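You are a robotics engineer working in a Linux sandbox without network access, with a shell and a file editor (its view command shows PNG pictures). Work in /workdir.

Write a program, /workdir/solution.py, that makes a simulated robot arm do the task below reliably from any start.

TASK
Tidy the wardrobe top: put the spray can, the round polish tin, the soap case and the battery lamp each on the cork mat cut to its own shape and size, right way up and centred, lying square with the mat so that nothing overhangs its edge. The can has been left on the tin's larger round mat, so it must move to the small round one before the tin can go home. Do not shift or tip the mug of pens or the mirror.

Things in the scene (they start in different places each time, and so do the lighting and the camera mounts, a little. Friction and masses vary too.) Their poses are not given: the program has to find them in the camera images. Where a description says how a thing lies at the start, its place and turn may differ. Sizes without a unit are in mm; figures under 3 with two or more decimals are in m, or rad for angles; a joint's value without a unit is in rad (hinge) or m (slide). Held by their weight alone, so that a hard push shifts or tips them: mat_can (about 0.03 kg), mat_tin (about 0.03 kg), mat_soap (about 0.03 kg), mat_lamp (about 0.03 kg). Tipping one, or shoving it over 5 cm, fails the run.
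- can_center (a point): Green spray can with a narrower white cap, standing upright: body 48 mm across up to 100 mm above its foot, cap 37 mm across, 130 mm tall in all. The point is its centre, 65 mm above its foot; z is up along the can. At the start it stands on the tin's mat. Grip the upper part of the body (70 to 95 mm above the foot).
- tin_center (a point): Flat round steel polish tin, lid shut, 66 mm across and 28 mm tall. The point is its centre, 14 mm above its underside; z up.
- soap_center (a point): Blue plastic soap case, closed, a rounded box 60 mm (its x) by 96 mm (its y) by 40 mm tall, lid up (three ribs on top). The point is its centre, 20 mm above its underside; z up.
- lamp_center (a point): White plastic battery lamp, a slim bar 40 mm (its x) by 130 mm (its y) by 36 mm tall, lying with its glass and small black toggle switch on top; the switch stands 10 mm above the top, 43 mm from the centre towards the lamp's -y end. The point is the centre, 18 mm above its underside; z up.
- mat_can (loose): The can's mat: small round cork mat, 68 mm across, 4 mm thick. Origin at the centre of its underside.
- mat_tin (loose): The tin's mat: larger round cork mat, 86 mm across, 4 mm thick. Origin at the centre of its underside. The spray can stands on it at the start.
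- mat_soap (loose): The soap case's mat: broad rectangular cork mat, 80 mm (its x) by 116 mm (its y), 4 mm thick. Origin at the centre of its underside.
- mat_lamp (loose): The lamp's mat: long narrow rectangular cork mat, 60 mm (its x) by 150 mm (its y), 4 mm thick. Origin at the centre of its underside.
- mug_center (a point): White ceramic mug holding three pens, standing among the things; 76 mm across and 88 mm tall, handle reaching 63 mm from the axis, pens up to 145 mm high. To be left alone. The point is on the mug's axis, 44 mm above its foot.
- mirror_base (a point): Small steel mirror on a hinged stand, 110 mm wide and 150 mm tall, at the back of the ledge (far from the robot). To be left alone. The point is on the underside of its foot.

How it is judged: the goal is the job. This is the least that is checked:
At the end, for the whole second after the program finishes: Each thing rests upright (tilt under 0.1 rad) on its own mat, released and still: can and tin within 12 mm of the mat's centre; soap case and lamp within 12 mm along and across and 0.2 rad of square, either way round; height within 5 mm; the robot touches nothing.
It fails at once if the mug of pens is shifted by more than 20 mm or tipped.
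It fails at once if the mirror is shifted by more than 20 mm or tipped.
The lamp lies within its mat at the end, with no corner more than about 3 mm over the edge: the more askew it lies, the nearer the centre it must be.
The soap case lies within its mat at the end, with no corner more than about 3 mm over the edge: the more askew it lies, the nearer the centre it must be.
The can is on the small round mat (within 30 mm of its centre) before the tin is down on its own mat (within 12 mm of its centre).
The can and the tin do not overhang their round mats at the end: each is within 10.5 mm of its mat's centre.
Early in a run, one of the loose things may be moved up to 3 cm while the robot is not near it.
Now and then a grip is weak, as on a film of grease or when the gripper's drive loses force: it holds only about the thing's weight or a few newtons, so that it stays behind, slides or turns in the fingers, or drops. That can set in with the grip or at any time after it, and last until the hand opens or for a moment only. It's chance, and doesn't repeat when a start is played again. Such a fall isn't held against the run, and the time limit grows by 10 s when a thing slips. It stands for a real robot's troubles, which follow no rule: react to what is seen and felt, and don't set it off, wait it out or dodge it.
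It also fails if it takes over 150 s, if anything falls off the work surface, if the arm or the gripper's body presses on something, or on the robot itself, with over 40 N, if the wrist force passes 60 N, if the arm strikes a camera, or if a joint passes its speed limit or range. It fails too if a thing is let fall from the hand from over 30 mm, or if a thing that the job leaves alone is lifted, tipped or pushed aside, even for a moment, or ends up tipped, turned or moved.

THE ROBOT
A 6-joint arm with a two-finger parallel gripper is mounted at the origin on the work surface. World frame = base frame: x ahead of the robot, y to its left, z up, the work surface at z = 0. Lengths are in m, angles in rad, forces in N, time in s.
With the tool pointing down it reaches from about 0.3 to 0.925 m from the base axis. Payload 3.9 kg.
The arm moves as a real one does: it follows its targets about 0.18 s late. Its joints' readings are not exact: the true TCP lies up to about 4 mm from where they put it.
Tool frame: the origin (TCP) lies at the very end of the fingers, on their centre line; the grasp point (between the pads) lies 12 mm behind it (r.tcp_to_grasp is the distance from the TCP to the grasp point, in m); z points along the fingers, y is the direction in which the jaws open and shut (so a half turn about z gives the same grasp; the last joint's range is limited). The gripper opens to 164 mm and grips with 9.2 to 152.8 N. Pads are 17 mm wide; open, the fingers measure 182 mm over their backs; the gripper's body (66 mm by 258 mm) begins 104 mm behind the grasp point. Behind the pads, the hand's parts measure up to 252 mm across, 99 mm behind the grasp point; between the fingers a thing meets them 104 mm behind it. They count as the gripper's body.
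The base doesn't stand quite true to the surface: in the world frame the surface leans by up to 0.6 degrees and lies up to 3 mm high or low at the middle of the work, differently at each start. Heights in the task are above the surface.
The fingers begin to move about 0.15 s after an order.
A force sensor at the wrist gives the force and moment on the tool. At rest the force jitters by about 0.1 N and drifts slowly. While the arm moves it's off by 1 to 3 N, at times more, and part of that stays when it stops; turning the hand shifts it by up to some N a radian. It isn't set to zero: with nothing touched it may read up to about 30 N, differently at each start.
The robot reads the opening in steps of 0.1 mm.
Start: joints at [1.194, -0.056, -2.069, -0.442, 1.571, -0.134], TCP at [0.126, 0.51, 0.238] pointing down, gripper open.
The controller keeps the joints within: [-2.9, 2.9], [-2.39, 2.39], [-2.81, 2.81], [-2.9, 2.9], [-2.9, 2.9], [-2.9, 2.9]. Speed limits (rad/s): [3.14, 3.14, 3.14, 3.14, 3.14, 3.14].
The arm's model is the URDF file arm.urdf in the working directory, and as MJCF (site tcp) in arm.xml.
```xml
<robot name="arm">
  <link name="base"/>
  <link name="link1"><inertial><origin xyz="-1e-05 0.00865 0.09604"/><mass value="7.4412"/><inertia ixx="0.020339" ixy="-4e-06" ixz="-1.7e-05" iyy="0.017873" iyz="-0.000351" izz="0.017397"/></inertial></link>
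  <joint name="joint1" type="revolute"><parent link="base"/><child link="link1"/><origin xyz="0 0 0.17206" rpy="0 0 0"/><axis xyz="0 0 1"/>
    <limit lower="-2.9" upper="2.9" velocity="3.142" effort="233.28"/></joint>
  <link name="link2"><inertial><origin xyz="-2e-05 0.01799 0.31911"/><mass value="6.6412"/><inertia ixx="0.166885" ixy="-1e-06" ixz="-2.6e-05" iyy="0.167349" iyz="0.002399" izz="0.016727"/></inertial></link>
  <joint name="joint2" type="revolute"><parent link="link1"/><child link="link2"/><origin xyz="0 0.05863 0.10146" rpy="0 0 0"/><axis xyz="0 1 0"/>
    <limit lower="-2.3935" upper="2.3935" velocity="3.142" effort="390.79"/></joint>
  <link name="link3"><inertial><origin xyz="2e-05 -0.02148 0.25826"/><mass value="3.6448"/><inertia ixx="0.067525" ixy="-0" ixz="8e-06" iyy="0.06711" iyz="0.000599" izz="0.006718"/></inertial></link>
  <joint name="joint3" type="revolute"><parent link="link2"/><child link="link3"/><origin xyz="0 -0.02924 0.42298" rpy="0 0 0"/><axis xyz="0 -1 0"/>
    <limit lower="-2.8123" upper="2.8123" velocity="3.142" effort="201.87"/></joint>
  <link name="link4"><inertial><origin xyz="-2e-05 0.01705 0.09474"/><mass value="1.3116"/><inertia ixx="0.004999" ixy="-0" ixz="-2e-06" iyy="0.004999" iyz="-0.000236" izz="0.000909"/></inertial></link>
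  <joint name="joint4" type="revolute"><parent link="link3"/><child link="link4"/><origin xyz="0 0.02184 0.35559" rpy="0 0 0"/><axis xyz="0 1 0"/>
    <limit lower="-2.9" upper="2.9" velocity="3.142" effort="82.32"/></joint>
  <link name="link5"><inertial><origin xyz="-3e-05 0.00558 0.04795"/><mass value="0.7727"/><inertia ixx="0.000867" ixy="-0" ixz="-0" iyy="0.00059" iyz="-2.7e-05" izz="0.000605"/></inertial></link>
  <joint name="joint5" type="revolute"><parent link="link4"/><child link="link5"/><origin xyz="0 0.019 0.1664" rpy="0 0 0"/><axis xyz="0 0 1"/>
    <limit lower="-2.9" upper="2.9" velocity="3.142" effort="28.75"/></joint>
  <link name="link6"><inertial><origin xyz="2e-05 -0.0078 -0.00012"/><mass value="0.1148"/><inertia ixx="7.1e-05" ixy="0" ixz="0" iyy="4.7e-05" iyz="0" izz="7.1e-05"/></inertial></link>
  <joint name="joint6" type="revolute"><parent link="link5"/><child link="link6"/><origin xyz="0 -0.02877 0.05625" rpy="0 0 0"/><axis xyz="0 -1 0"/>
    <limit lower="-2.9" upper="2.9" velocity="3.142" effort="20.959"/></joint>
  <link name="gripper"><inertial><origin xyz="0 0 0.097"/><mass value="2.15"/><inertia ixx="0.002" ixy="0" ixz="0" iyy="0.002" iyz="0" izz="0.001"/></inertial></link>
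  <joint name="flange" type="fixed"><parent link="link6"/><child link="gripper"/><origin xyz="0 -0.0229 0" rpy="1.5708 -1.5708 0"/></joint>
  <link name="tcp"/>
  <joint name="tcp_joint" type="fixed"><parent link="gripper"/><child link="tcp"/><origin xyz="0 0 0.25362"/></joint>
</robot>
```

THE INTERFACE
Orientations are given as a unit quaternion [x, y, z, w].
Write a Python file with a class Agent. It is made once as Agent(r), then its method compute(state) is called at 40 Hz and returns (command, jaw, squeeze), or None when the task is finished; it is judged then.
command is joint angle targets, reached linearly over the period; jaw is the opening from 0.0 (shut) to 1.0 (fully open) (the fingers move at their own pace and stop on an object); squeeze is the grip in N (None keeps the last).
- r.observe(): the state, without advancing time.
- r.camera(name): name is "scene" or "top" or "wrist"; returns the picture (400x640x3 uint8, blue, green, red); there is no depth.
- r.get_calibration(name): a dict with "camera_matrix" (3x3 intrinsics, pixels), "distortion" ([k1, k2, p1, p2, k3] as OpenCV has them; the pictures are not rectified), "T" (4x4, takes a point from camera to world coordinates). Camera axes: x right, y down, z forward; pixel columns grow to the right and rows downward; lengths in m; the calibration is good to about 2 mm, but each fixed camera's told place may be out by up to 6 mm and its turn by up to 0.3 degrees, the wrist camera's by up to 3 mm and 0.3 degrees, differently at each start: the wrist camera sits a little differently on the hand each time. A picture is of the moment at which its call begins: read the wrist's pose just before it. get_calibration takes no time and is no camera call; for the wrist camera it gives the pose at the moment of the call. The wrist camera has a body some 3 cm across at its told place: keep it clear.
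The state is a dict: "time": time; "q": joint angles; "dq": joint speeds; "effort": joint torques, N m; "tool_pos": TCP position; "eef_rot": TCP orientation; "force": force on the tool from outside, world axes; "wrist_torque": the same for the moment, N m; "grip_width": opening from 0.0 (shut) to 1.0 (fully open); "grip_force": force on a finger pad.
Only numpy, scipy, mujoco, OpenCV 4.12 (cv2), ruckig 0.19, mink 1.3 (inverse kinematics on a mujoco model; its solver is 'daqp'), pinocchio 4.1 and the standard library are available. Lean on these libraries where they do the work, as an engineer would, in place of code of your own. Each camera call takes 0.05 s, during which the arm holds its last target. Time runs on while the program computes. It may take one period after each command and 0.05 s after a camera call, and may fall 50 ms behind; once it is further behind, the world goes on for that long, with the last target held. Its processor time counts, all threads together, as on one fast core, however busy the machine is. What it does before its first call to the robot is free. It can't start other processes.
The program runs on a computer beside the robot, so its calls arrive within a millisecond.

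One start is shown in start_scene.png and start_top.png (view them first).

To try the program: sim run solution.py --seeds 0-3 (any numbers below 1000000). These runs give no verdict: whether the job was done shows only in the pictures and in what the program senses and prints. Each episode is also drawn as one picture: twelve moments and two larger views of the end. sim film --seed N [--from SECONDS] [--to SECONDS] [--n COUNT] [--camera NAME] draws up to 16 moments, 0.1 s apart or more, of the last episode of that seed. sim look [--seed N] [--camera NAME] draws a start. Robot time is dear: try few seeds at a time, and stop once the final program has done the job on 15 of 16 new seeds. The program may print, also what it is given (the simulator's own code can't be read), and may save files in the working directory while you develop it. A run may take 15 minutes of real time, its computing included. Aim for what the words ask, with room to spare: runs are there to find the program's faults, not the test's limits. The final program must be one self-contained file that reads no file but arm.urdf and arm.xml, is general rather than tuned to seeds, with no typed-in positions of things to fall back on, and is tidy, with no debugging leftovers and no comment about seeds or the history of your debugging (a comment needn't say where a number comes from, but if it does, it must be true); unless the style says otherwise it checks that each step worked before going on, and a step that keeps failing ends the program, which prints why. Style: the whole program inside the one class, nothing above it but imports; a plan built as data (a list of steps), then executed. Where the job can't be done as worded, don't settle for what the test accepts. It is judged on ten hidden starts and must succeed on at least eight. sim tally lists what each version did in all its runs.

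View /workdir/start_scene.png

View /workdir/start_top.png

```bash
cd /workdir; ls -la; cat arm.xml; sim --help; sim run --help; sim look --help; sim film --help; nproc
```

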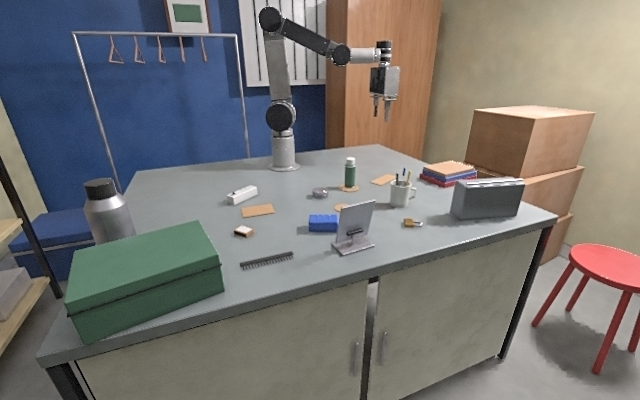

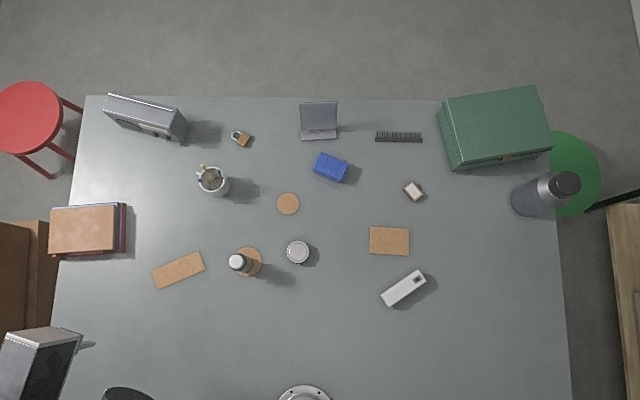

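```text
total 668
drwxr-xr-x  3 agent agent   4096 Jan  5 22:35 .
drwxr-xr-x 23 root  root    4096 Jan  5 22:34 ..
-rw-r--r--  1 agent agent   3058 Jan  1  1970 arm.urdf
-rw-r--r--  1 agent agent   2095 Jan  1  1970 arm.xml
drwxr-xr-x  2 agent agent   4096 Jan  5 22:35 pics
-rw-r--r--  1 agent agent 342826 Jan  1  1970 start_scene.png
-rw-r--r--  1 agent agent 318443 Jan  1  1970 start_top.png
<mujoco model="arm">
  <compiler angle="radian" eulerseq="XYZ"/>
  <worldbody>
    <body name="link1" pos="0 0 0.17206" euler="0 0 0">
      <joint name="joint1" axis="0 0 1" range="-2.9 2.9" armature="1.52"/>
      <inertial pos="-1e-05 0.00865 0.09604" mass="7.4412" fullinertia="0.020339 0.017873 0.017397 -4e-06 -1.7e-05 -0.000351"/>
      <body name="link2" pos="0 0.05863 0.10146" euler="0 0 0">
        <joint name="joint2" axis="0 1 0" range="-2.3935 2.3935" armature="2.82"/>
        <inertial pos="-2e-05 0.01799 0.31911" mass="6.6412" fullinertia="0.166885 0.167349 0.016727 -1e-06 -2.6e-05 0.002399"/>
        <body name="link3" pos="0 -0.02924 0.42298" euler="0 0 0">
          <joint name="joint3" axis="0 -1 0" range="-2.8123 2.8123" armature="0.999"/>
          <inertial pos="2e-05 -0.02148 0.25826" mass="3.6448" fullinertia="0.067525 0.06711 0.006718 -0 8e-06 0.000599"/>
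          <body name="link4" pos="0 0.02184 0.35559" euler="0 0 0">
            <joint name="joint4" axis="0 1 0" range="-2.9 2.9" armature="0.495"/>
            <inertial pos="-2e-05 0.01705 0.09474" mass="1.3116" fullinertia="0.004999 0.004999 0.000909 -0 -2e-06 -0.000236"/>
            <body name="link5" pos="0 0.019 0.1664" euler="0 0 0">
              <joint name="joint5" axis="0 0 1" range="-2.9 2.9" armature="0.155"/>
              <inertial pos="-3e-05 0.00558 0.04795" mass="0.7727" fullinertia="0.000867 0.00059 0.000605 -0 -0 -2.7e-05"/>
              <body name="link6" pos="0 -0.02877 0.05625" euler="0 0 0">
                <joint name="joint6" axis="0 -1 0" range="-2.9 2.9" armature="0.115"/>
                <inertial pos="2e-05 -0.0078 -0.00012" mass="0.1148" fullinertia="7.1e-05 4.7e-05 7.1e-05 0 0 0"/>
                <body name="gripper" pos="0 -0.0229 0" euler="1.5708 -1.5708 0">
                  <inertial pos="0 0 0.097" mass="2.15" diaginertia="0.002 0.002 0.001"/>
                  <site name="tcp" pos="0 0 0.25362"/>
                </body>
              </body>
            </body>
          </body>
        </body>
      </body>
    </body>
  </worldbody>
</mujoco>usage: sim [-h] {run,look,film,tally} ...

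positional arguments:
  {run,look,film,tally}

options:
  -h, --help            show this help message and exit
usage: sim run [-h] [--seeds SEEDS] [--film] program

positional arguments:
  program

options:
  -h, --help     show this help message and exit
  --seeds SEEDS
  --film
usage: sim look [-h] [--seed SEED] [--camera CAMERA]

options:
  -h, --help       show this help message and exit
  --seed SEED
  --camera CAMERA
usage: sim film [-h] [--seed SEED] [--from START] [--to STOP] [--n N]
                [--camera CAMERA]

options:
  -h, --help       show this help message and exit
  --seed SEED
  --from START
  --to STOP
  --n N
  --camera CAMERA
4
```

```bash
cd /workdir; for s in 0 1 2 3 4 5 6 7; do sim look --seed $s --camera top; done; sim look --seed 0 --camera wrist; ls -la pics; sim tally
```

```text
picture: /workdir/pics/look_1.png
picture: /workdir/pics/look_2.png
picture: /workdir/pics/look_3.png
picture: /workdir/pics/look_4.png
picture: /workdir/pics/look_5.png
picture: /workdir/pics/look_6.png
picture: /workdir/pics/look_7.png
picture: /workdir/pics/look_8.png
picture: /workdir/pics/look_9.png
total 2836
drwxr-xr-x 2 agent agent   4096 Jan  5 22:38 .
drwxr-xr-x 3 agent agent   4096 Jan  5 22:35 ..
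-rw-r--r-- 1 agent agent 314225 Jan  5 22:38 look_1.png
-rw-r--r-- 1 agent agent 319693 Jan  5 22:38 look_2.png
-rw-r--r-- 1 agent agent 323884 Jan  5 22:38 look_3.png
-rw-r--r-- 1 agent agent 322531 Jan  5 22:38 look_4.png
-rw-r--r-- 1 agent agent 323844 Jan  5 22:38 look_5.png
-rw-r--r-- 1 agent agent 330017 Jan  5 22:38 look_6.png
-rw-r--r-- 1 agent agent 317062 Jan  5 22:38 look_7.png
-rw-r--r-- 1 agent agent 322023 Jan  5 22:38 look_8.png
-rw-r--r-- 1 agent agent 300026 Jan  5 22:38 look_9.png
no runs yet
```

```bash
cd /workdir; python3 -c "
import cv2,numpy as np
I=[cv2.imread(f'pics/look_{i}.png') for i in range(1,10)]
cv2.imwrite('m1.png',np.vstack([np.hstack(I[0:2]),np.hstack(I[2:4])]))
cv2.imwrite('m2.png',np.vstack([np.hstack(I[4:6]),np.hstack(I[6:8])]))
"
```

View /workdir/m1.png

View /workdir/m2.png

View /workdir/pics/look_9.png

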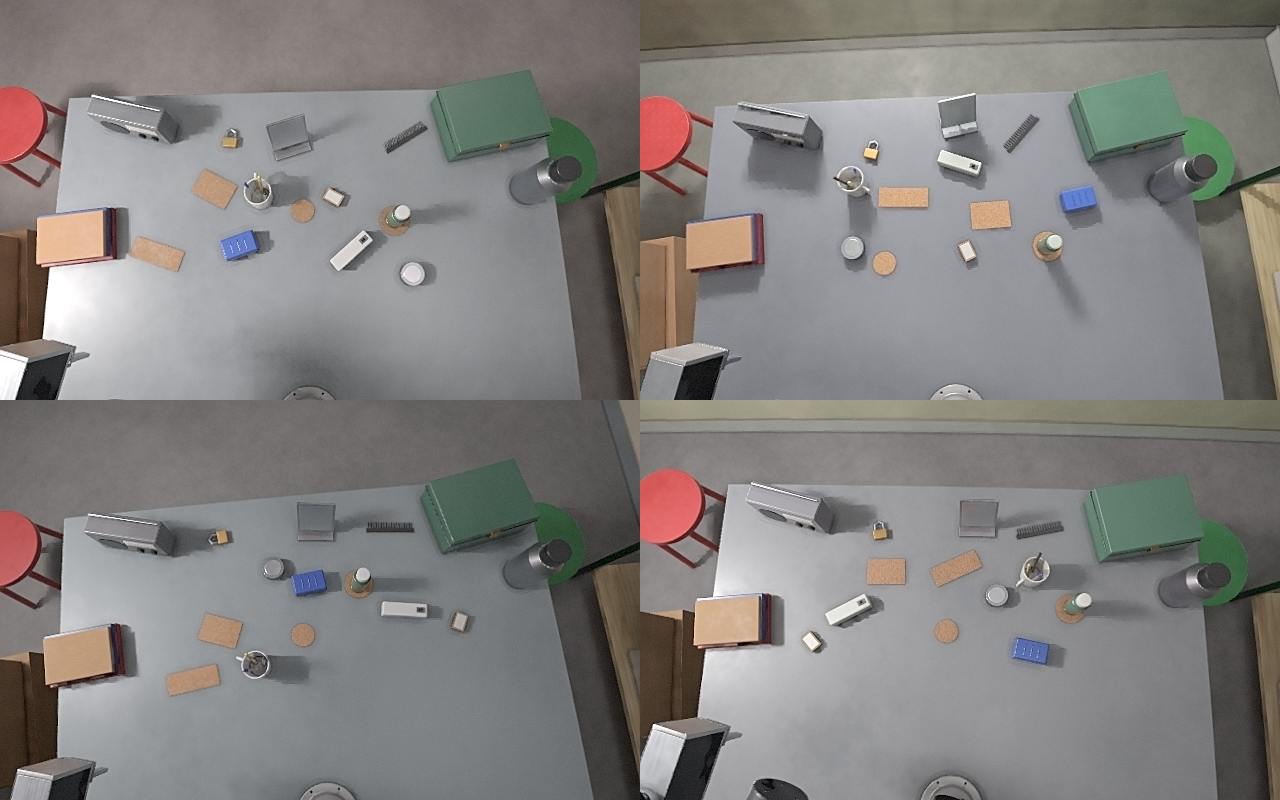

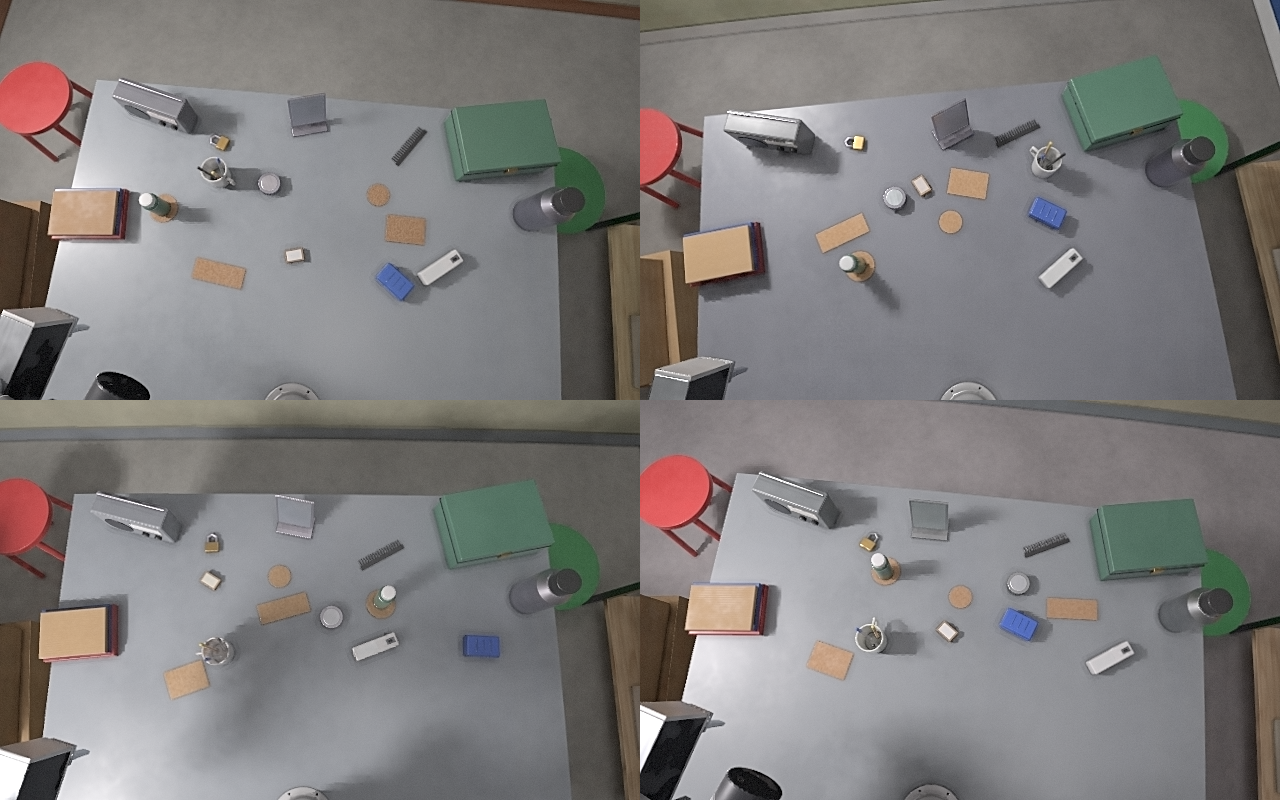

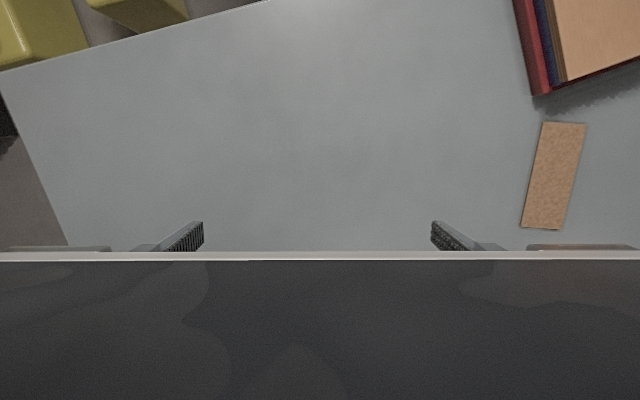

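```bash
cd /workdir; mkdir -p dev data; cat > dev/survey.py <<'E'
import numpy as np, mujoco, pickle, time
from scipy.spatial.transform import Rotation as Rot
class Agent:
    def __init__(s,r):
        s.r=r; s.m=mujoco.MjModel.from_xml_path('arm.xml'); s.d=mujoco.MjData(s.m)
        s.st=r.observe(); s.q=np.array(s.st['q']); s.jaw=1.0; s.rec=[]; s.g=s.run()
    def ik(s,p,yaw,q):
        R=Rot.from_euler('z',yaw).as_matrix()@np.diag([1,-1,-1.]); q=q.copy()
        for i in range(100):
            s.d.qpos[:]=q; mujoco.mj_kinematics(s.m,s.d); mujoco.mj_comPos(s.m,s.d)
            e=np.r_[p-s.d.site_xpos[0],Rot.from_matrix(R@s.d.site_xmat[0].reshape(3,3).T).as_rotvec()]
            if np.linalg.norm(e)<1e-5:break
            J=np.zeros((6,6)); mujoco.mj_jacSite(s.m,s.d,J[:3],J[3:],0)
            q+=np.clip(np.linalg.solve(J.T@J+1e-5*np.eye(6),J.T@e),-.2,.2)
        return q
    def snap(s,n):
        st=s.r.observe(); c=s.r.get_calibration(n); s.rec.append((n,st,c,s.r.camera(n)))
    def run(s):
        for n in('top','scene','wrist'): s.snap(n)
        st=s.st; R=Rot.from_quat(st['eef_rot']).as_matrix(); T=np.eye(4);T[:3,:3]=R;T[:3,3]=st['tool_pos']
        np.set_printoptions(precision=4,suppress=True)
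        print(st,T); print([x[2] for x in s.rec]); print(np.linalg.inv(T)@np.array(s.rec[2][2]['T']))
        y0=np.arctan2(R[1,0],R[0,0])-s.q[0]; y0=round(y0/(np.pi/2))*np.pi/2
        for p,jaw in (((.5,.3,.2),1),((.5,0,.2),.6),((.5,-.3,.2),.3),((.68,-.2,.2),0),((.68,.15,.2),.6)):
            q1=s.ik(np.array(p),y0,s.q); q0=s.q; s.jaw=jaw
            for k in range(1,81):
                u=min(k/60,1); s.q=q0+(q1-q0)*u**3*(10-15*u+6*u*u); yield
            print(q1,s.st['tool_pos'],s.st['force'],s.st['grip_width'],s.st['grip_force']); s.snap('wrist'); s.snap('scene')
        pickle.dump(s.rec,open('data/sv_%d.pkl'%int(abs(s.rec[0][2]['T'][0][3])*1e6),'wb'))
    def compute(s,st):
        s.st=st
        try: next(s.g)
        except StopIteration: return None
        return s.q,s.jaw,20
E
sim run dev/survey.py --seeds 0; ls data
```

```text
seed 0: ran (11.95 s)
  peaks (forces smoothed over 0.04 s; joint_speed as a share of its limit): {'wrist_N': 2.5, 'joint_speed': 0.3}
  printed:
    {'time': 0.0, 'q': array([ 1.1938, -0.0562, -2.0695, -0.4414,  1.5708, -0.1342]), 'dq': array([ 0.0004, -0.0007, -0.0012, -0.0003, -0.0007, -0.    ]), 'effort': array([ -0.0137, -31.4538,  29.5666,  -7.7981,  -0.0148,   0.0028]), 'tool_pos': array([0.1261, 0.5092, 0.238 ]), 'eef_rot': array([ 0.7875,  0.6163, -0.0005,  0.0003]), 'force': array([  3.6733,   6.986 , -11.6967]), 'wrist_torque': array([ 0.1813, -0.2228, -0.0753]), 'grip_force': 0.0, 'grip_width': 1.0000975252956235} [[ 0.2404  0.9707 -0.0004  0.1261]
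     [ 0.9707 -0.2404 -0.001   0.5092]
     [-0.0011 -0.0002 -1.      0.238 ]
     [ 0.      0.      0.      1.    ]]
    [{'camera_matrix': array([[409.8501,   0.    , 315.5122],
           [  0.    , 409.8501, 194.6116],
           [  0.    ,   0.    ,   1.    ]]), 'distortion': array([-0.0442,  0.    ,  0.    ,  0.    ,  0.    ]), 'T': array([[-0.025 , -0.9765,  0.2143,  0.3591],
           [-0.9997,  0.0261,  0.0023, -0.0327],
           [-0.0078, -0.2141, -0.9768,  1.1887],
           [ 0.    ,  0.    ,  0.    ,  1.    ]])}, {'camera_matrix': array([[293.4565,   0.    , 317.1312],
           [  0.    , 293.4565, 198.1489],
           [  0.    ,   0.    ,   1.    ]]), 'distortion': array([-0.0138,  0.    ,  0.    ,  0.    ,  0.    ]), 'T': array([[ 0.3755,  0.3821, -0.8444,  1.4872],
           [ 0.9268, -0.145 ,  0.3465, -0.3821],
           [ 0.0099, -0.9127, -0.4086,  0.5014],
           [ 0.    ,  0.    ,  0.    ,  1.    ]])}, {'camera_matrix': array([[334.1302,   0.    , 314.8347],
           [  0.    , 334.1302, 196.2898],
           [  0.    ,   0.    ,   1.    ]]), 'distortion': array([0.0101, 0.    , 0.    , 0.    , 0.    ]), 'T': array([[ 0.9707, -0.235 , -0.051 ,  0.1426],
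           [-0.2405, -0.9488, -0.2048,  0.5814],
           [-0.0003,  0.2111, -0.9775,  0.4713],
           [ 0.    ,  0.    ,  0.    ,  1.    ]])}]
    [[-0.     -0.9777 -0.21    0.0738]
     [ 1.     -0.     -0.0001 -0.0014]
     [ 0.0001 -0.21    0.9777 -0.2334]
     [ 0.      0.      0.      1.    ]]
    [ 0.4197  0.1285 -1.9985 -0.5561  1.5708  0.4197] [0.4998 0.3002 0.2   ] [ 10.7313  -0.7276 -12.1471] 1.0000975252956235 0.0
    [-0.1409 -0.0662 -2.2017 -0.5646  1.5708 -0.1409] [0.5    0.0001 0.2   ] [ 10.6846  -0.7672 -11.67  ] 0.6003535291966353 0.0
    [-0.6612  0.1285 -1.9985 -0.5562  1.5708 -0.6612] [ 0.5001 -0.2998  0.2   ] [ 10.7791  -0.7282 -11.7976] 0.30017676459831766 0.0
    [-0.3853  0.3985 -1.6329 -0.4606  1.5708 -0.3853] [ 0.6799 -0.2001  0.2   ] [ 10.6246  -1.0232 -11.491 ] 0.0029501401926124585 0.0
    [ 0.1161  0.372  -1.6727 -0.4739  1.5708  0.1161] [0.6801 0.1497 0.2   ] [ 10.8676  -1.1471 -11.7091] 0.6003535291966353 0.0
seed 0 drawn, picture: /workdir/pics/film_1_0.png
1 run
sv_359136.pkl
```

```bash
cd /workdir; python3 -c "
import cv2,numpy as np,pickle
R=pickle.load(open('data/sv_359136.pkl','rb'))
W=[r[3] for r in R if r[0]=='wrist'];S=[r[3] for r in R if r[0]=='scene']
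cv2.imwrite('m1.png',np.vstack([np.hstack(W[1:3]),np.hstack(W[3:5]),np.hstack([W[5],S[2]])]))
cv2.imwrite('m2.png',np.hstack([cv2.resize(s[30:260,180:440],None,fx=2.5,fy=2.5,interpolation=cv2.INTER_CUBIC) for s in (S[1],S[4],S[5])]))
"
```

View /workdir/m1.png

View /workdir/m2.png

View /workdir/pics/film_1_0.png

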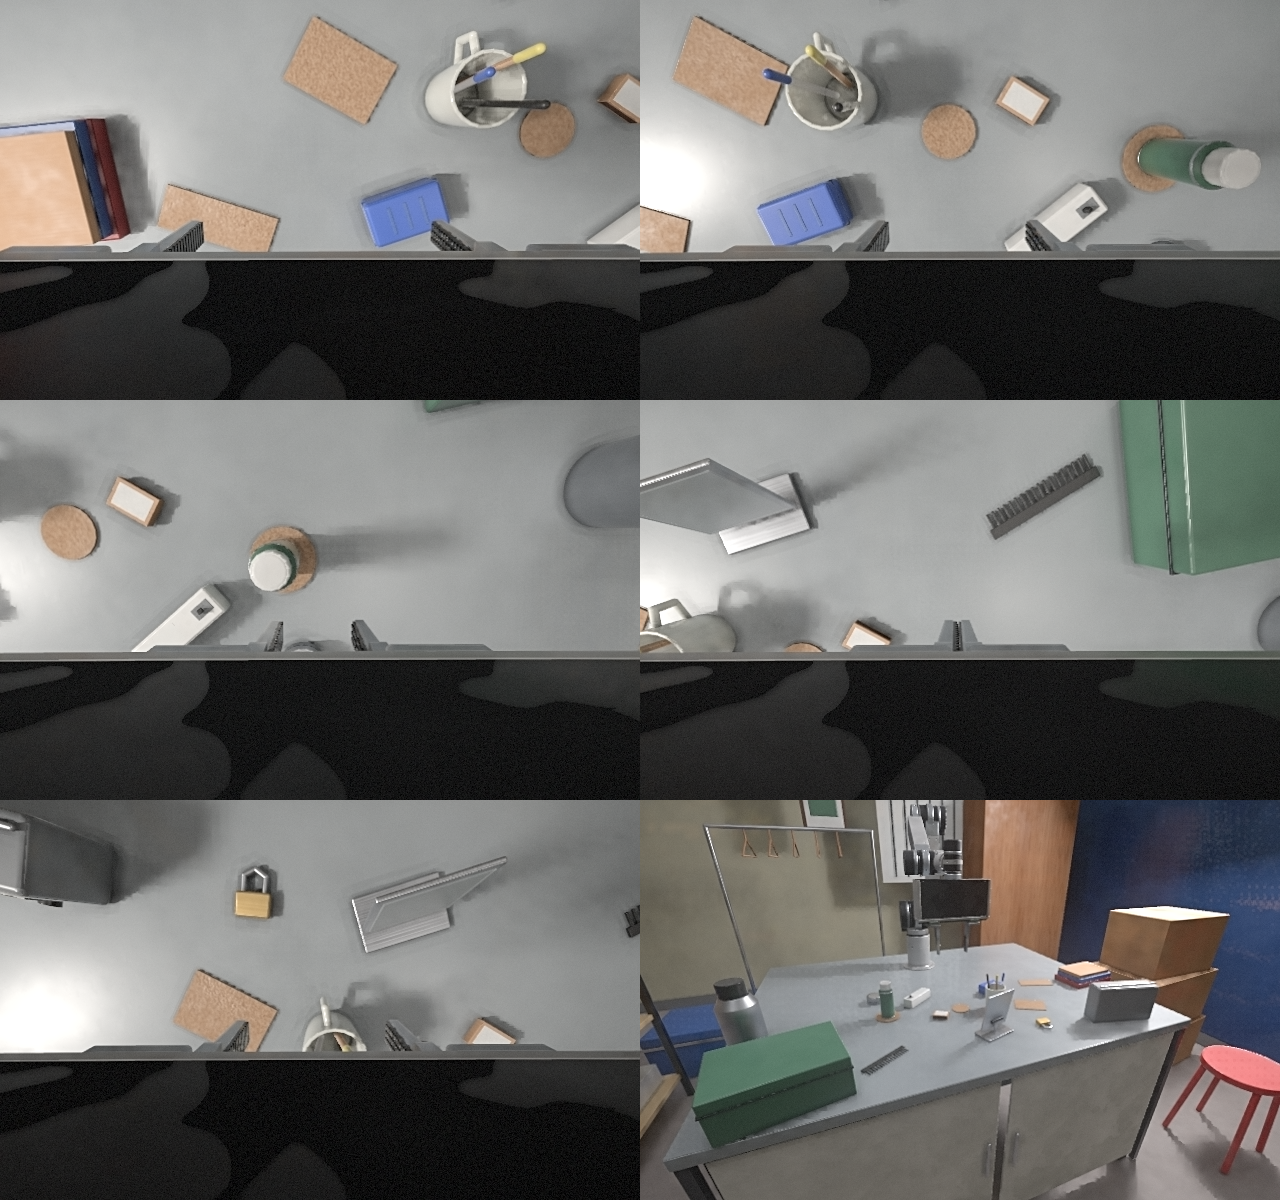

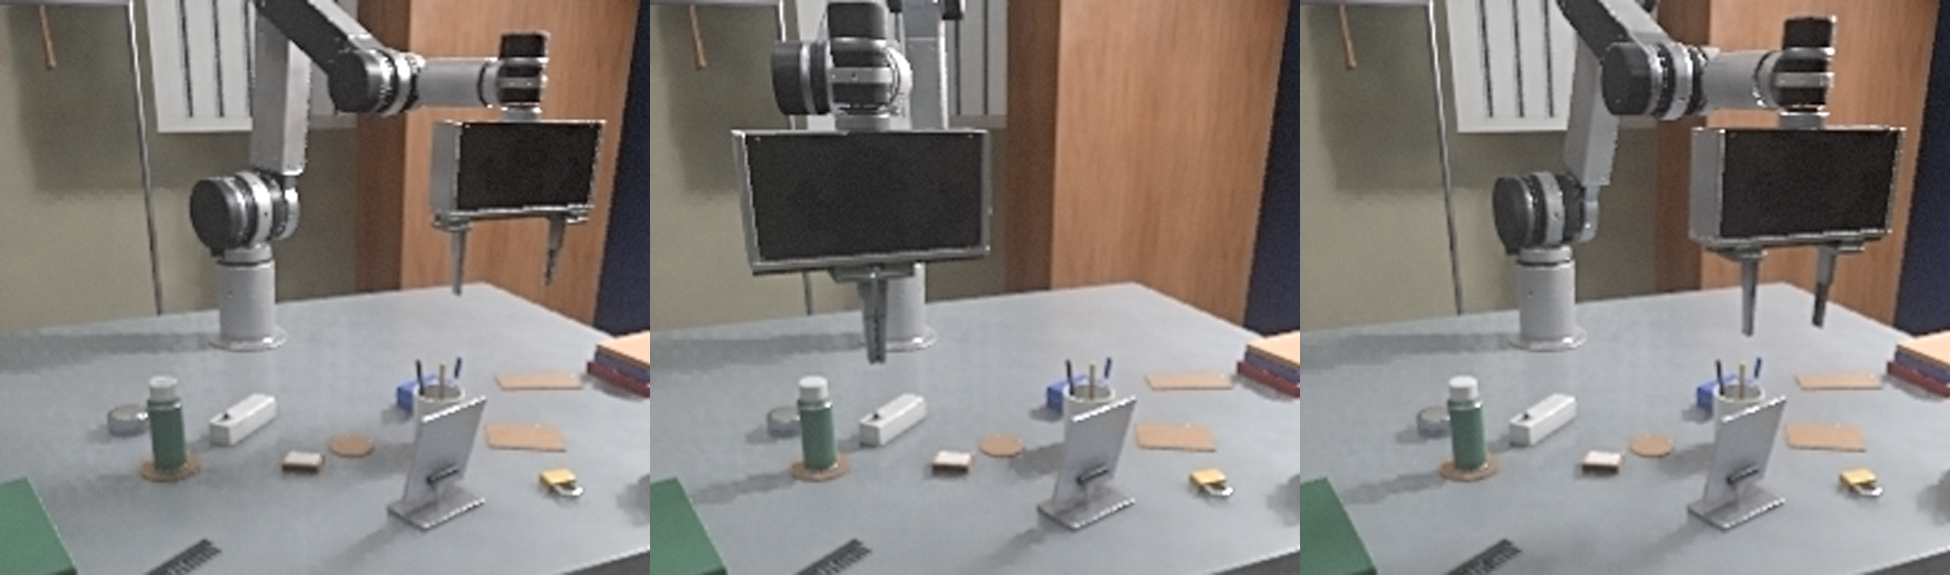

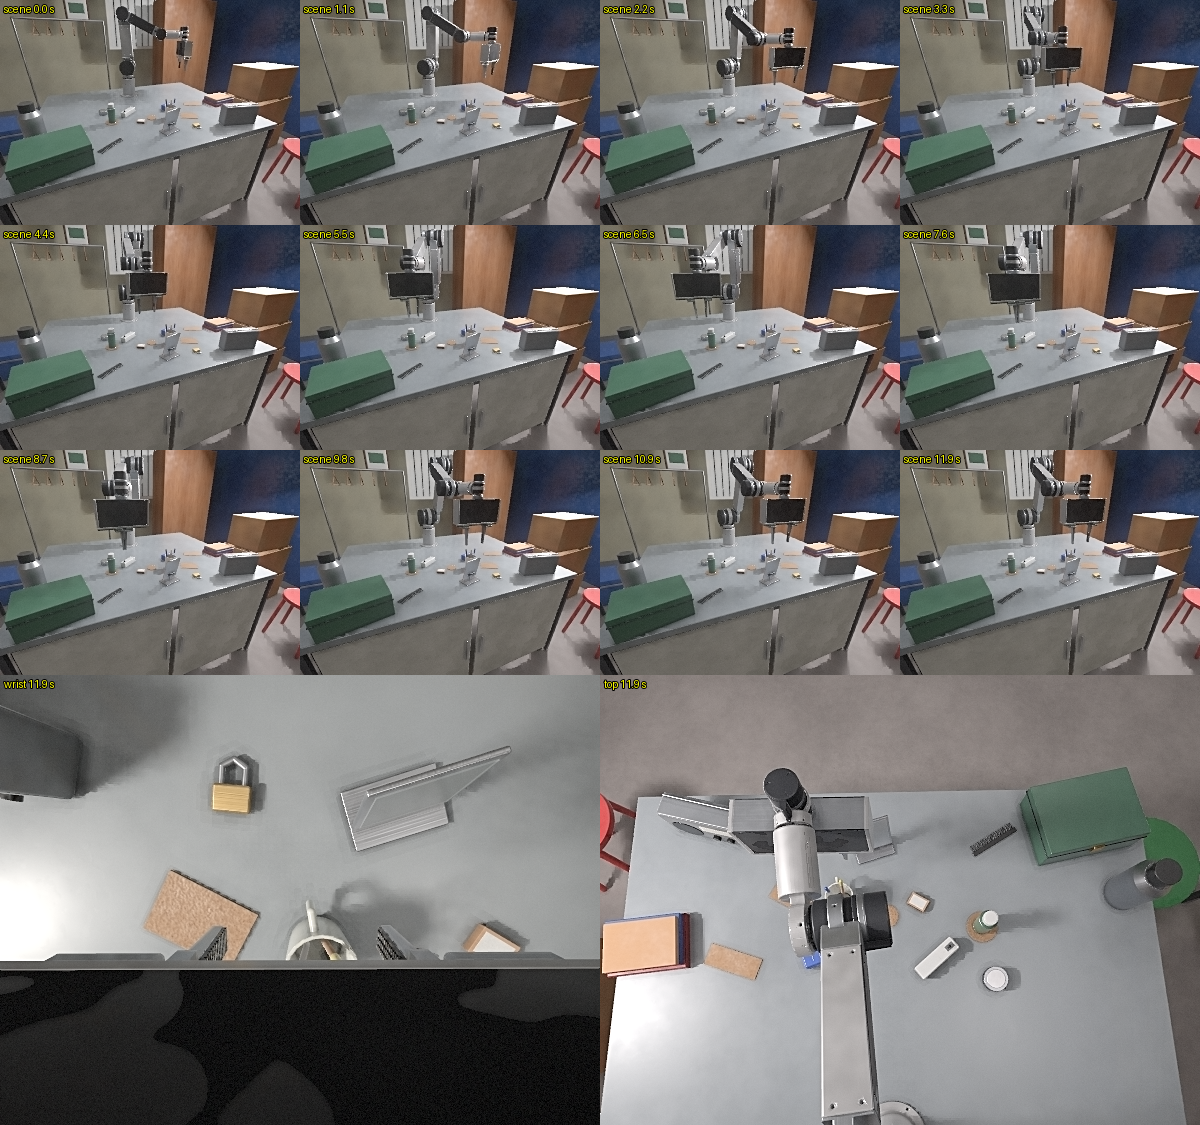

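```bash
cd /workdir; python3 - <<'E'
s=open('dev/survey.py').read()
a=s.index("        for n in('top'"); b=s.index("    def compute")
s=s[:a]+'''        for n in('top','scene'): s.snap(n)
        for i,y in enumerate(np.linspace(.48,-.48,7)):
            q1=s.ik(np.array([.6,y-.074,.32]),np.pi/2,s.q); q0=s.q; N=56 if i==0 else 24
            for k in range(1,N+13):
                u=min(k/N,1); s.q=q0+(q1-q0)*u**3*(10-15*u+6*u*u); yield
            s.snap('wrist')
        f='data/sw_%d.pkl'%int(abs(s.rec[0][2]['T'][0][3])*1e6); print(f,[round(float(abs(x[1]['dq']).max()),3) for x in s.rec])
        pickle.dump(s.rec,open(f,'wb'))
'''+s[b:]
open('dev/sweep.py','w').write(s)
E
time sim run dev/sweep.py --seeds 0-9 > dev/sweep.log; grep -E "ran|data/" dev/sweep.log
i=0; for f in $(grep -o "data/sw_[0-9]*.pkl" dev/sweep.log); do mv $f data/sweep$i.pkl; i=$((i+1)); done
python3 -c "
import cv2,numpy as np,pickle
C=[]
for s in (1,6,9):
  R=pickle.load(open(f'data/sweep{s}.pkl','rb'))
  C.append(np.vstack([r[3][:255] for r in R if r[0]=='wrist']))
cv2.imwrite('m1.png',np.hstack(C))
from scipy.spatial.transform import Rotation as Rot
for s in range(10):
  n,st,c,_=pickle.load(open(f'data/sweep{s}.pkl','rb'))[3];R=Rot.from_quat(st['eef_rot']).as_matrix()
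  print((R.T@(c['T'][:3,3]-st['tool_pos'])).round(4),(R.T@c['T'][:3,2]).round(3),c['camera_matrix'].ravel()[[0,2,5]],c['distortion'][0])
"
```

View /workdir/m1.png

```text
seed 0: ran (8.85 s)
    data/sw_359136.pkl [0.001, 0.001, 0.01, 0.018, 0.019, 0.019, 0.018, 0.015, 0.029]
seed 1: ran (8.85 s)
    data/sw_351432.pkl [0.001, 0.001, 0.01, 0.019, 0.019, 0.021, 0.019, 0.015, 0.027]
seed 2: ran (8.85 s)
    data/sw_350722.pkl [0.001, 0.001, 0.01, 0.019, 0.02, 0.02, 0.018, 0.016, 0.028]
seed 3: ran (8.85 s)
    data/sw_353866.pkl [0.001, 0.001, 0.01, 0.019, 0.02, 0.02, 0.018, 0.016, 0.029]
seed 4: ran (8.85 s)
    data/sw_349609.pkl [0.0, 0.001, 0.009, 0.019, 0.018, 0.02, 0.018, 0.016, 0.029]
seed 5: ran (8.85 s)
    data/sw_351599.pkl [0.0, 0.002, 0.01, 0.018, 0.019, 0.02, 0.018, 0.015, 0.029]
seed 6: ran (8.85 s)
    data/sw_387116.pkl [0.0, 0.001, 0.009, 0.019, 0.018, 0.02, 0.019, 0.016, 0.028]
seed 7: ran (8.85 s)
    data/sw_332640.pkl [0.001, 0.001, 0.01, 0.019, 0.019, 0.02, 0.018, 0.016, 0.028]
seed 8: ran (8.85 s)
    data/sw_377565.pkl [0.0, 0.001, 0.01, 0.019, 0.019, 0.019, 0.018, 0.015, 0.03]
seed 9: ran (8.85 s)
    data/sw_359941.pkl [0.001, 0.001, 0.01, 0.019, 0.019, 0.019, 0.018, 0.016, 0.029]
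[ 0.0738 -0.0014 -0.2333] [-0.21  -0.     0.978] [334.13022917 314.83466973 196.28978302] 0.010135542884044122
[ 0.0738 -0.0014 -0.2333] [-0.21  -0.     0.978] [334.13022917 314.83466973 196.28978302] 0.010135542884044122
[ 0.0738 -0.0014 -0.2333] [-0.21  -0.     0.978] [334.13022917 314.83466973 196.28978302] 0.010135542884044122
[ 0.0738 -0.0014 -0.2333] [-0.21  -0.     0.978] [334.13022917 314.83466973 196.28978302] 0.010135542884044122
[ 0.0738 -0.0014 -0.2333] [-0.21  -0.     0.978] [334.13022917 314.83466973 196.28978302] 0.010135542884044122
[ 0.0738 -0.0014 -0.2333] [-0.21  -0.     0.978] [334.13022917 314.83466973 196.28978302] 0.010135542884044122
[ 0.0738 -0.0014 -0.2333] [-0.21  -0.     0.978] [334.13022917 314.83466973 196.28978302] 0.010135542884044122
[ 0.0738 -0.0014 -0.2333] [-0.21  -0.     0.978] [334.13022917 314.83466973 196.28978302] 0.010135542884044122
[ 0.0738 -0.0014 -0.2333] [-0.21  -0.     0.978] [334.13022917 314.83466973 196.28978302] 0.010135542884044122
[ 0.0738 -0.0014 -0.2333] [-0.21  -0.     0.978] [334.13022917 314.83466973 196.28978302] 0.010135542884044122

real	0m27.308s
user	0m0.025s
sys	0m0.018s
```

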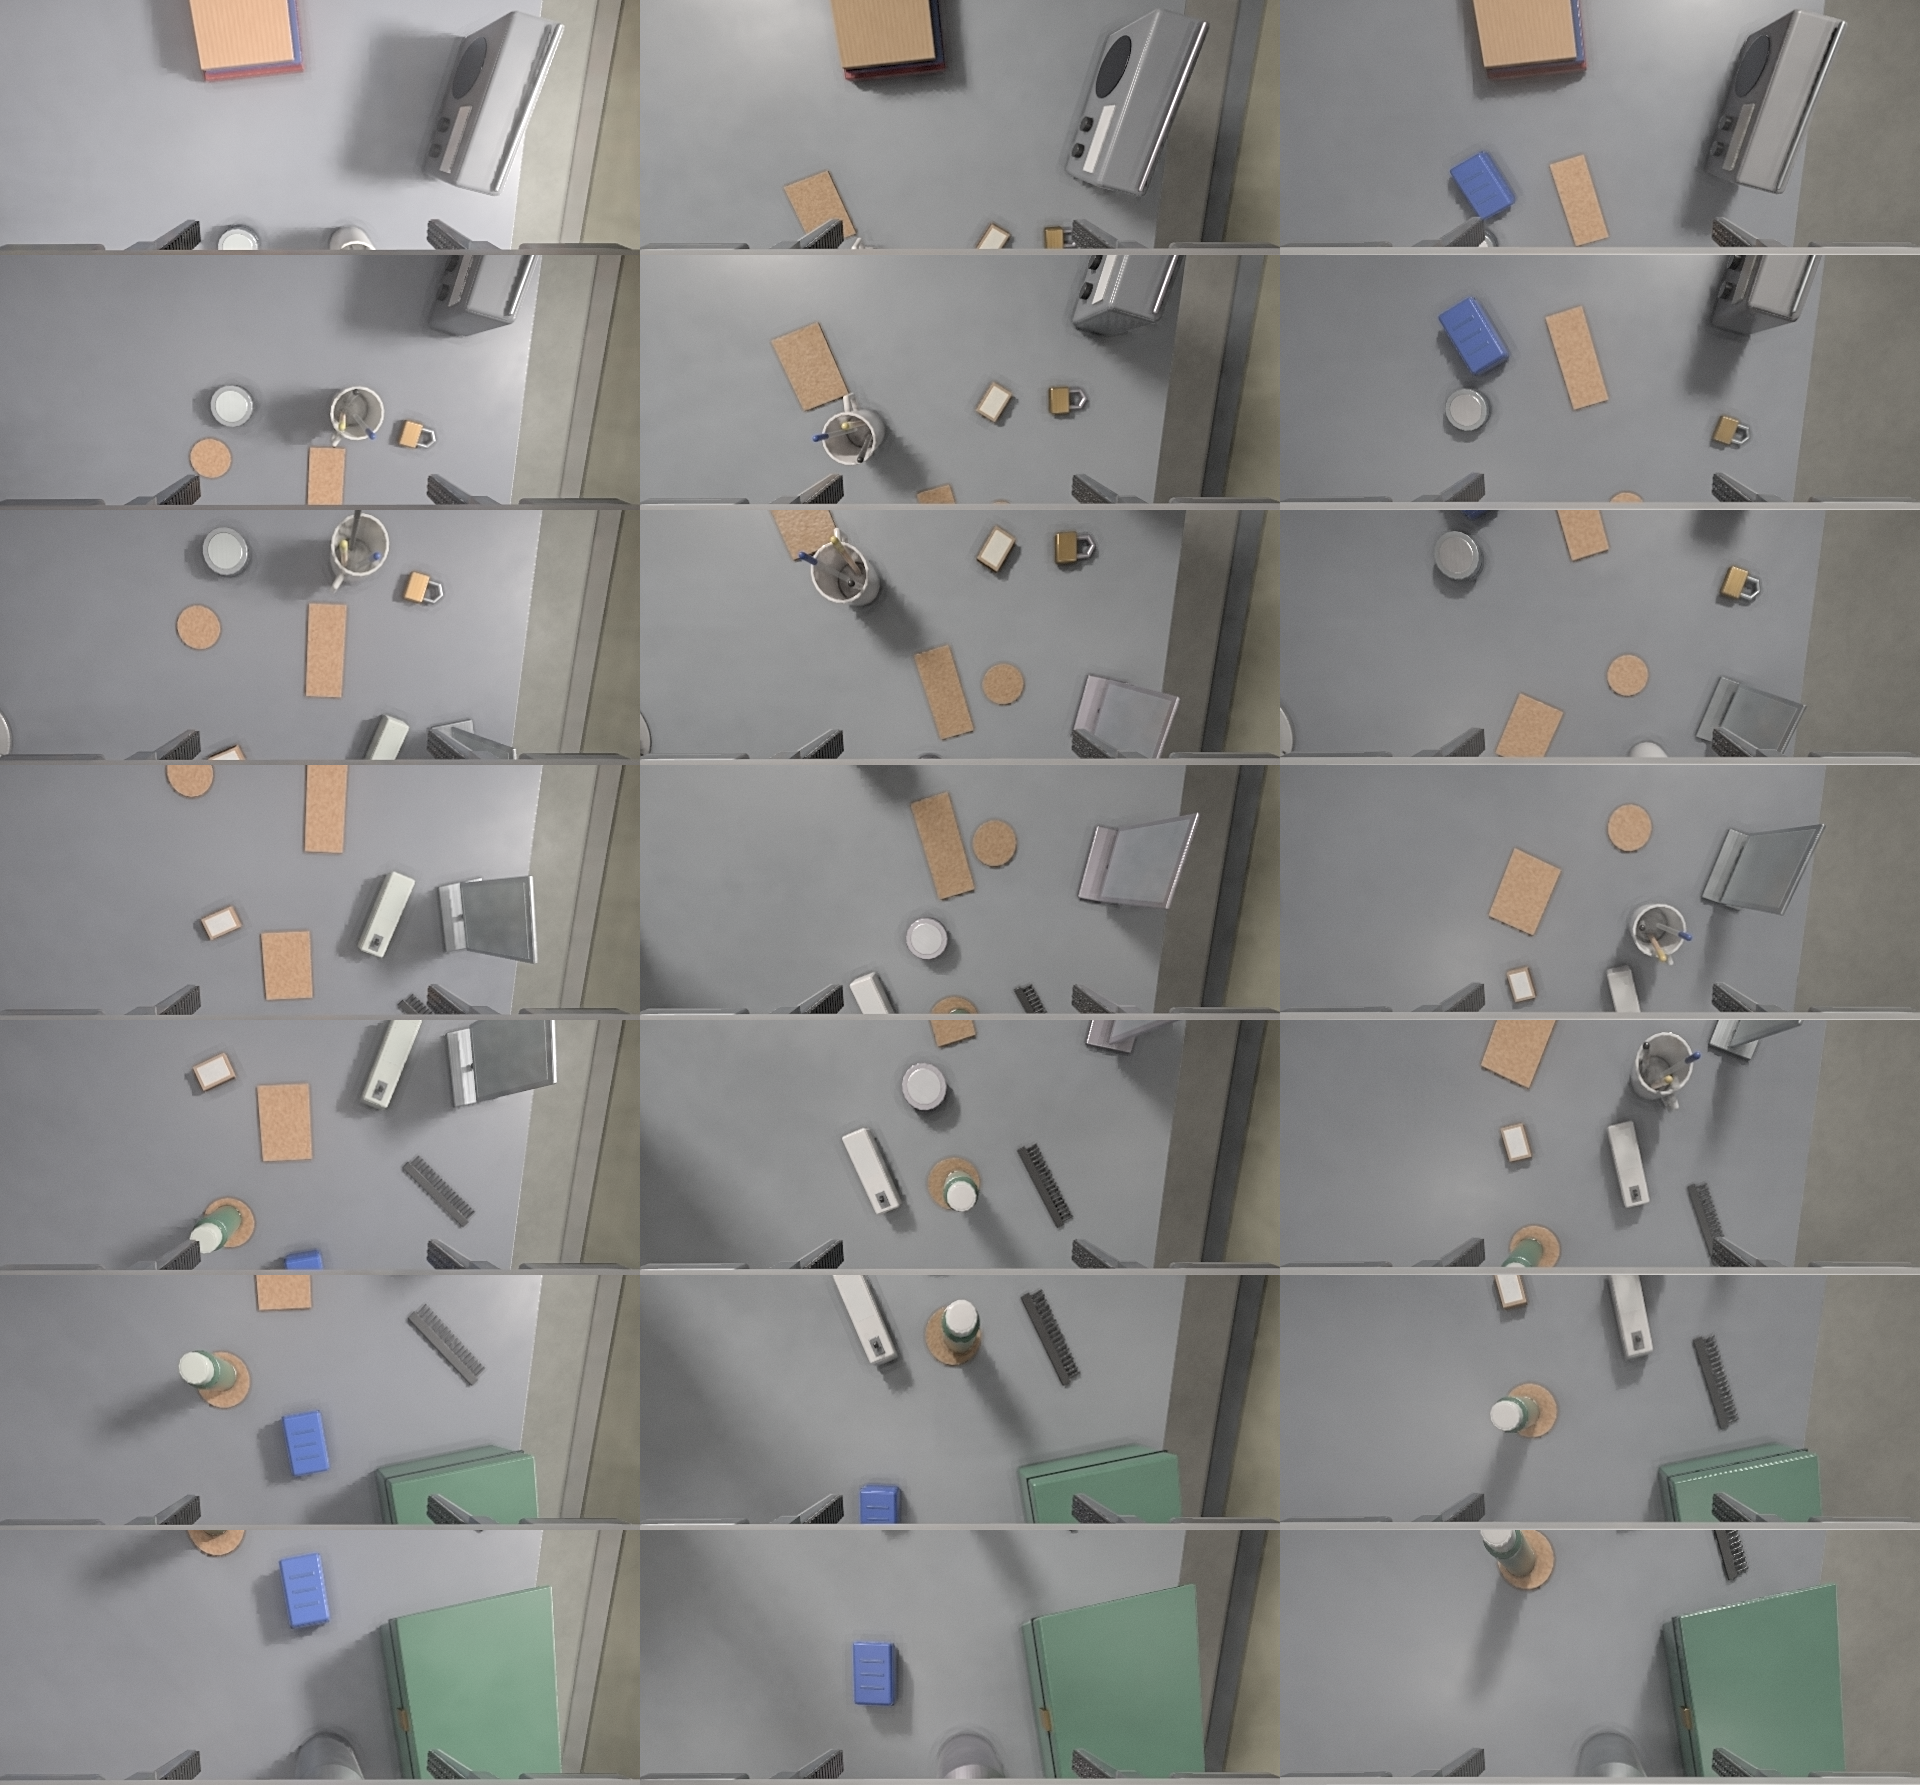

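```bash
cd /workdir; cat > dev/tri.py <<'E'
import cv2,numpy as np,pickle
np.set_printoptions(precision=4,suppress=True)
def W(f): return [r for r in pickle.load(open(f,'rb')) if r[0]=='wrist']
def ray(r,u):
    c=r[2]; x=cv2.undistortPoints(np.float64([[u]]),c['camera_matrix'],c['distortion'])[0,0]; d=c['T'][:3,:3]@np.r_[x,1]; return c['T'][:3,3],d/np.linalg.norm(d)
def tri(*a):
    A=0;b=0
    for r,u in a:
        o,d=ray(r,u);P=np.eye(3)-np.outer(d,d);A=A+P;b=b+P@o
    return np.linalg.solve(A,b)
def pl(r,u,z):
    o,d=ray(r,u);return o+d*(z-o[2])/d[2]
w=W('data/sv_359136.pkl')
print('foot',[pl(w[5],u,.006) for u in((351,101),(365,151),(452,124),(442,72))])
print('foot corner',tri((w[5],(452,124)),(w[4],(170,130))))
print('top right',tri((w[5],(507,59)),(w[4],(69,61))),'top left',pl(w[5],(377,99),.15))
print('bot right',tri((w[5],(449,103)),(w[4],(159,108))),'bot left',tri((w[5],(365,130)),(w[4],(80,132))))
print('mug',pl(w[1],(485,88),.088),pl(w[2],(184,89),.088))
print('pens',tri((w[1],(543,48)),(w[2],(169,49))),tri((w[1],(492,72)),(w[2],(125,73))))
w=W('data/sweep1.pkl')
print('s1 top',tri((w[3],(536,197)),(w[4],(556,62))),pl(w[3],(533,112),.15),'foot',pl(w[3],(439,120),.006),pl(w[3],(444,184),.006))
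print('radio',tri((w[0],(497,193)),(w[1],(513,66))),'box',tri((w[5],(535,182)),(w[6],(551,57))),tri((w[5],(392,209)),(w[6],(397,89))),'bottle',pl(w[6],(330,203),0), 'books',pl(w[0],(207,80),0),pl(w[0],(303,72),0))
C=[]
for s,v,(x,y) in ((1,1,(232,150)),(9,1,(187,155)),(9,2,(178,45)),(6,3,(287,173)),(1,3,(387,148)),(9,4,(348,145)),(6,4,(230,150)),(1,5,(305,168)),(9,1,(193,82)),(6,4,(318,168)),(1,5,(210,100)),(9,3,(380,168)),(1,3,(488,150)),(9,3,(484,105)),(6,3,(498,95))):
    C.append(cv2.resize(cv2.getRectSubPix(W(f'data/sweep{s}.pkl')[v][3],(120,120),(x,y)),None,fx=3,fy=3,interpolation=cv2.INTER_CUBIC))
cv2.imwrite('m1.png',np.vstack([np.hstack(C[i:i+5]) for i in(0,5,10)]))
E
python3 dev/tri.py
```

View /workdir/m1.png

```text
foot [array([0.7821, 0.1066, 0.006 ]), array([0.7209, 0.0874, 0.006 ]), array([ 0.7542, -0.0199,  0.006 ]), array([ 0.8156, -0.0025,  0.006 ])]
foot corner [ 0.7506 -0.0187  0.0093]
top right [ 0.8038 -0.0023  0.148 ] top left [0.7741 0.1004 0.15  ]
bot right [ 0.776  -0.0104  0.0154] bot left [0.7458 0.0894 0.0139]
mug [0.6086 0.1341 0.088 ] [0.6079 0.1307 0.088 ]
pens [0.6331 0.1189 0.1448] [0.6151 0.1569 0.1438]
s1 top [ 0.8775 -0.089   0.1401] [0.853  0.0146 0.15  ] foot [0.7966 0.0075 0.006 ] [ 0.8131 -0.096   0.006 ]
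radio [0.842  0.3906 0.115 ] box [ 0.8983 -0.3962  0.1012] [ 0.7057 -0.4344  0.1013] bottle [ 0.6247 -0.6097  0.    ] books [0.4283 0.5484 0.    ] [0.5793 0.5605 0.    ]
```

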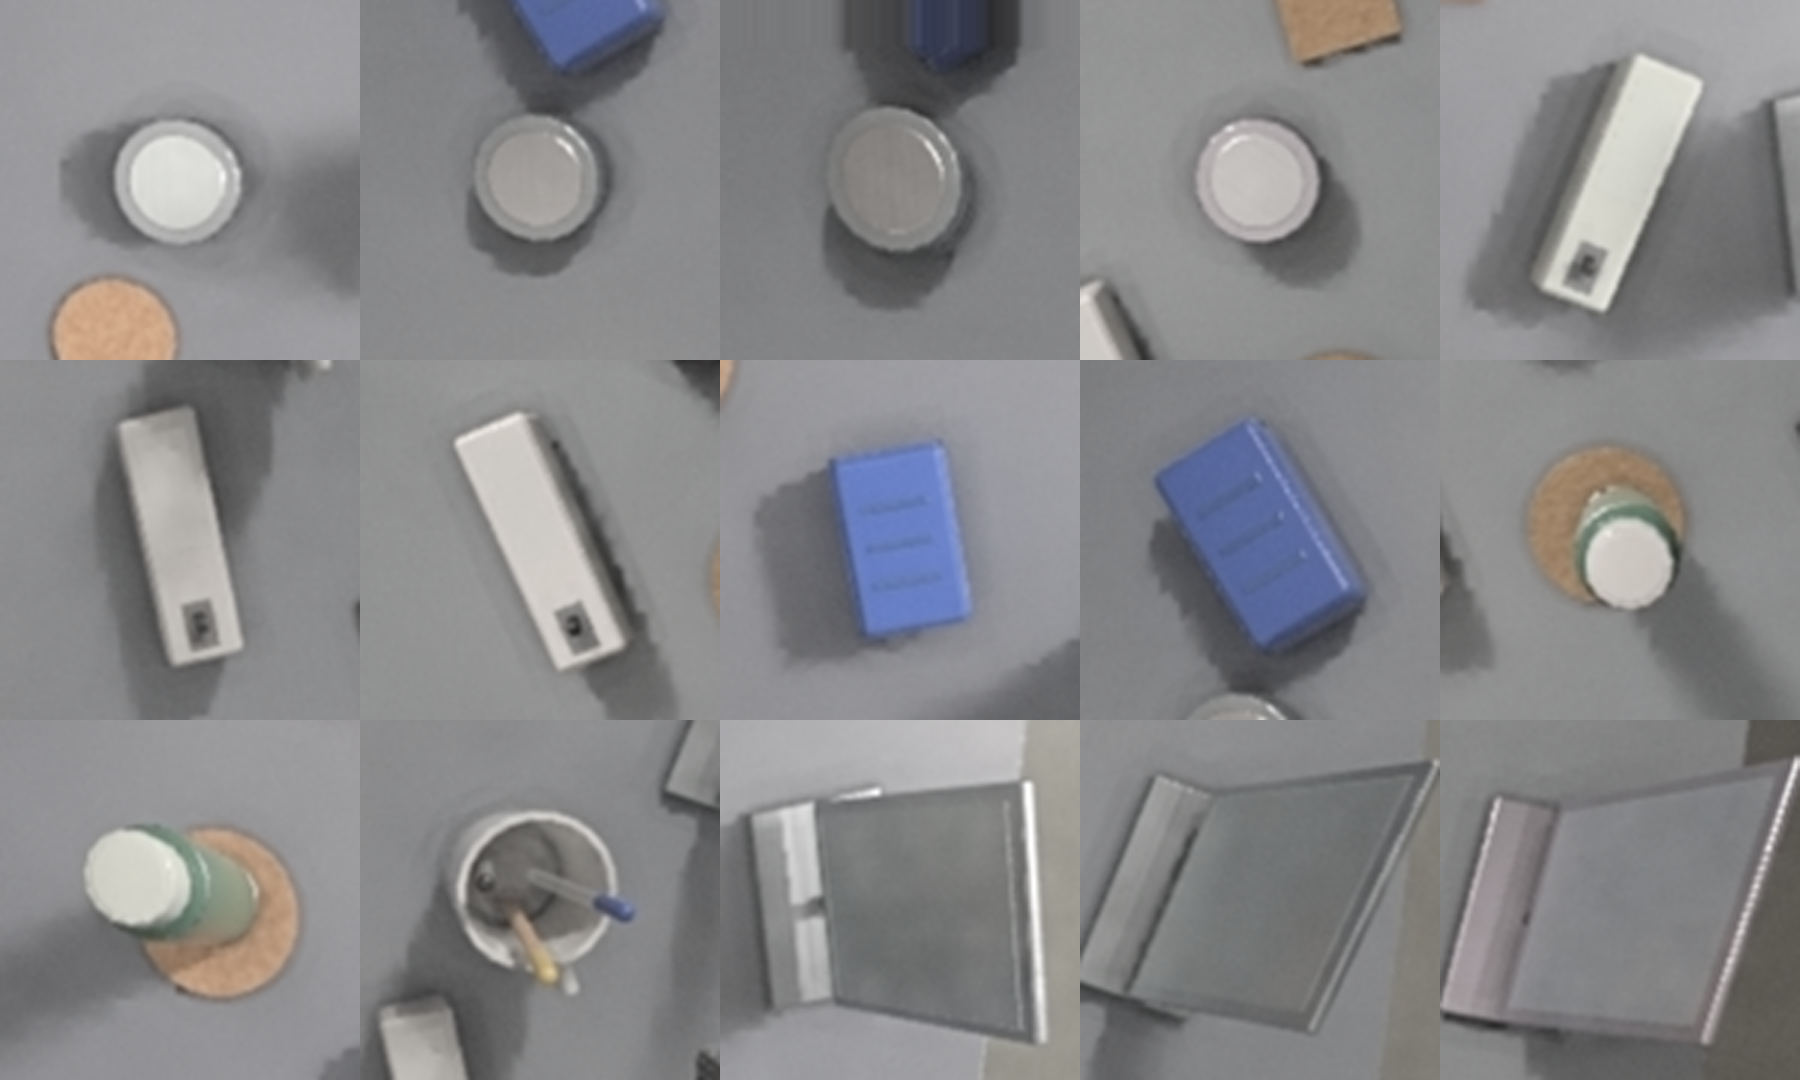

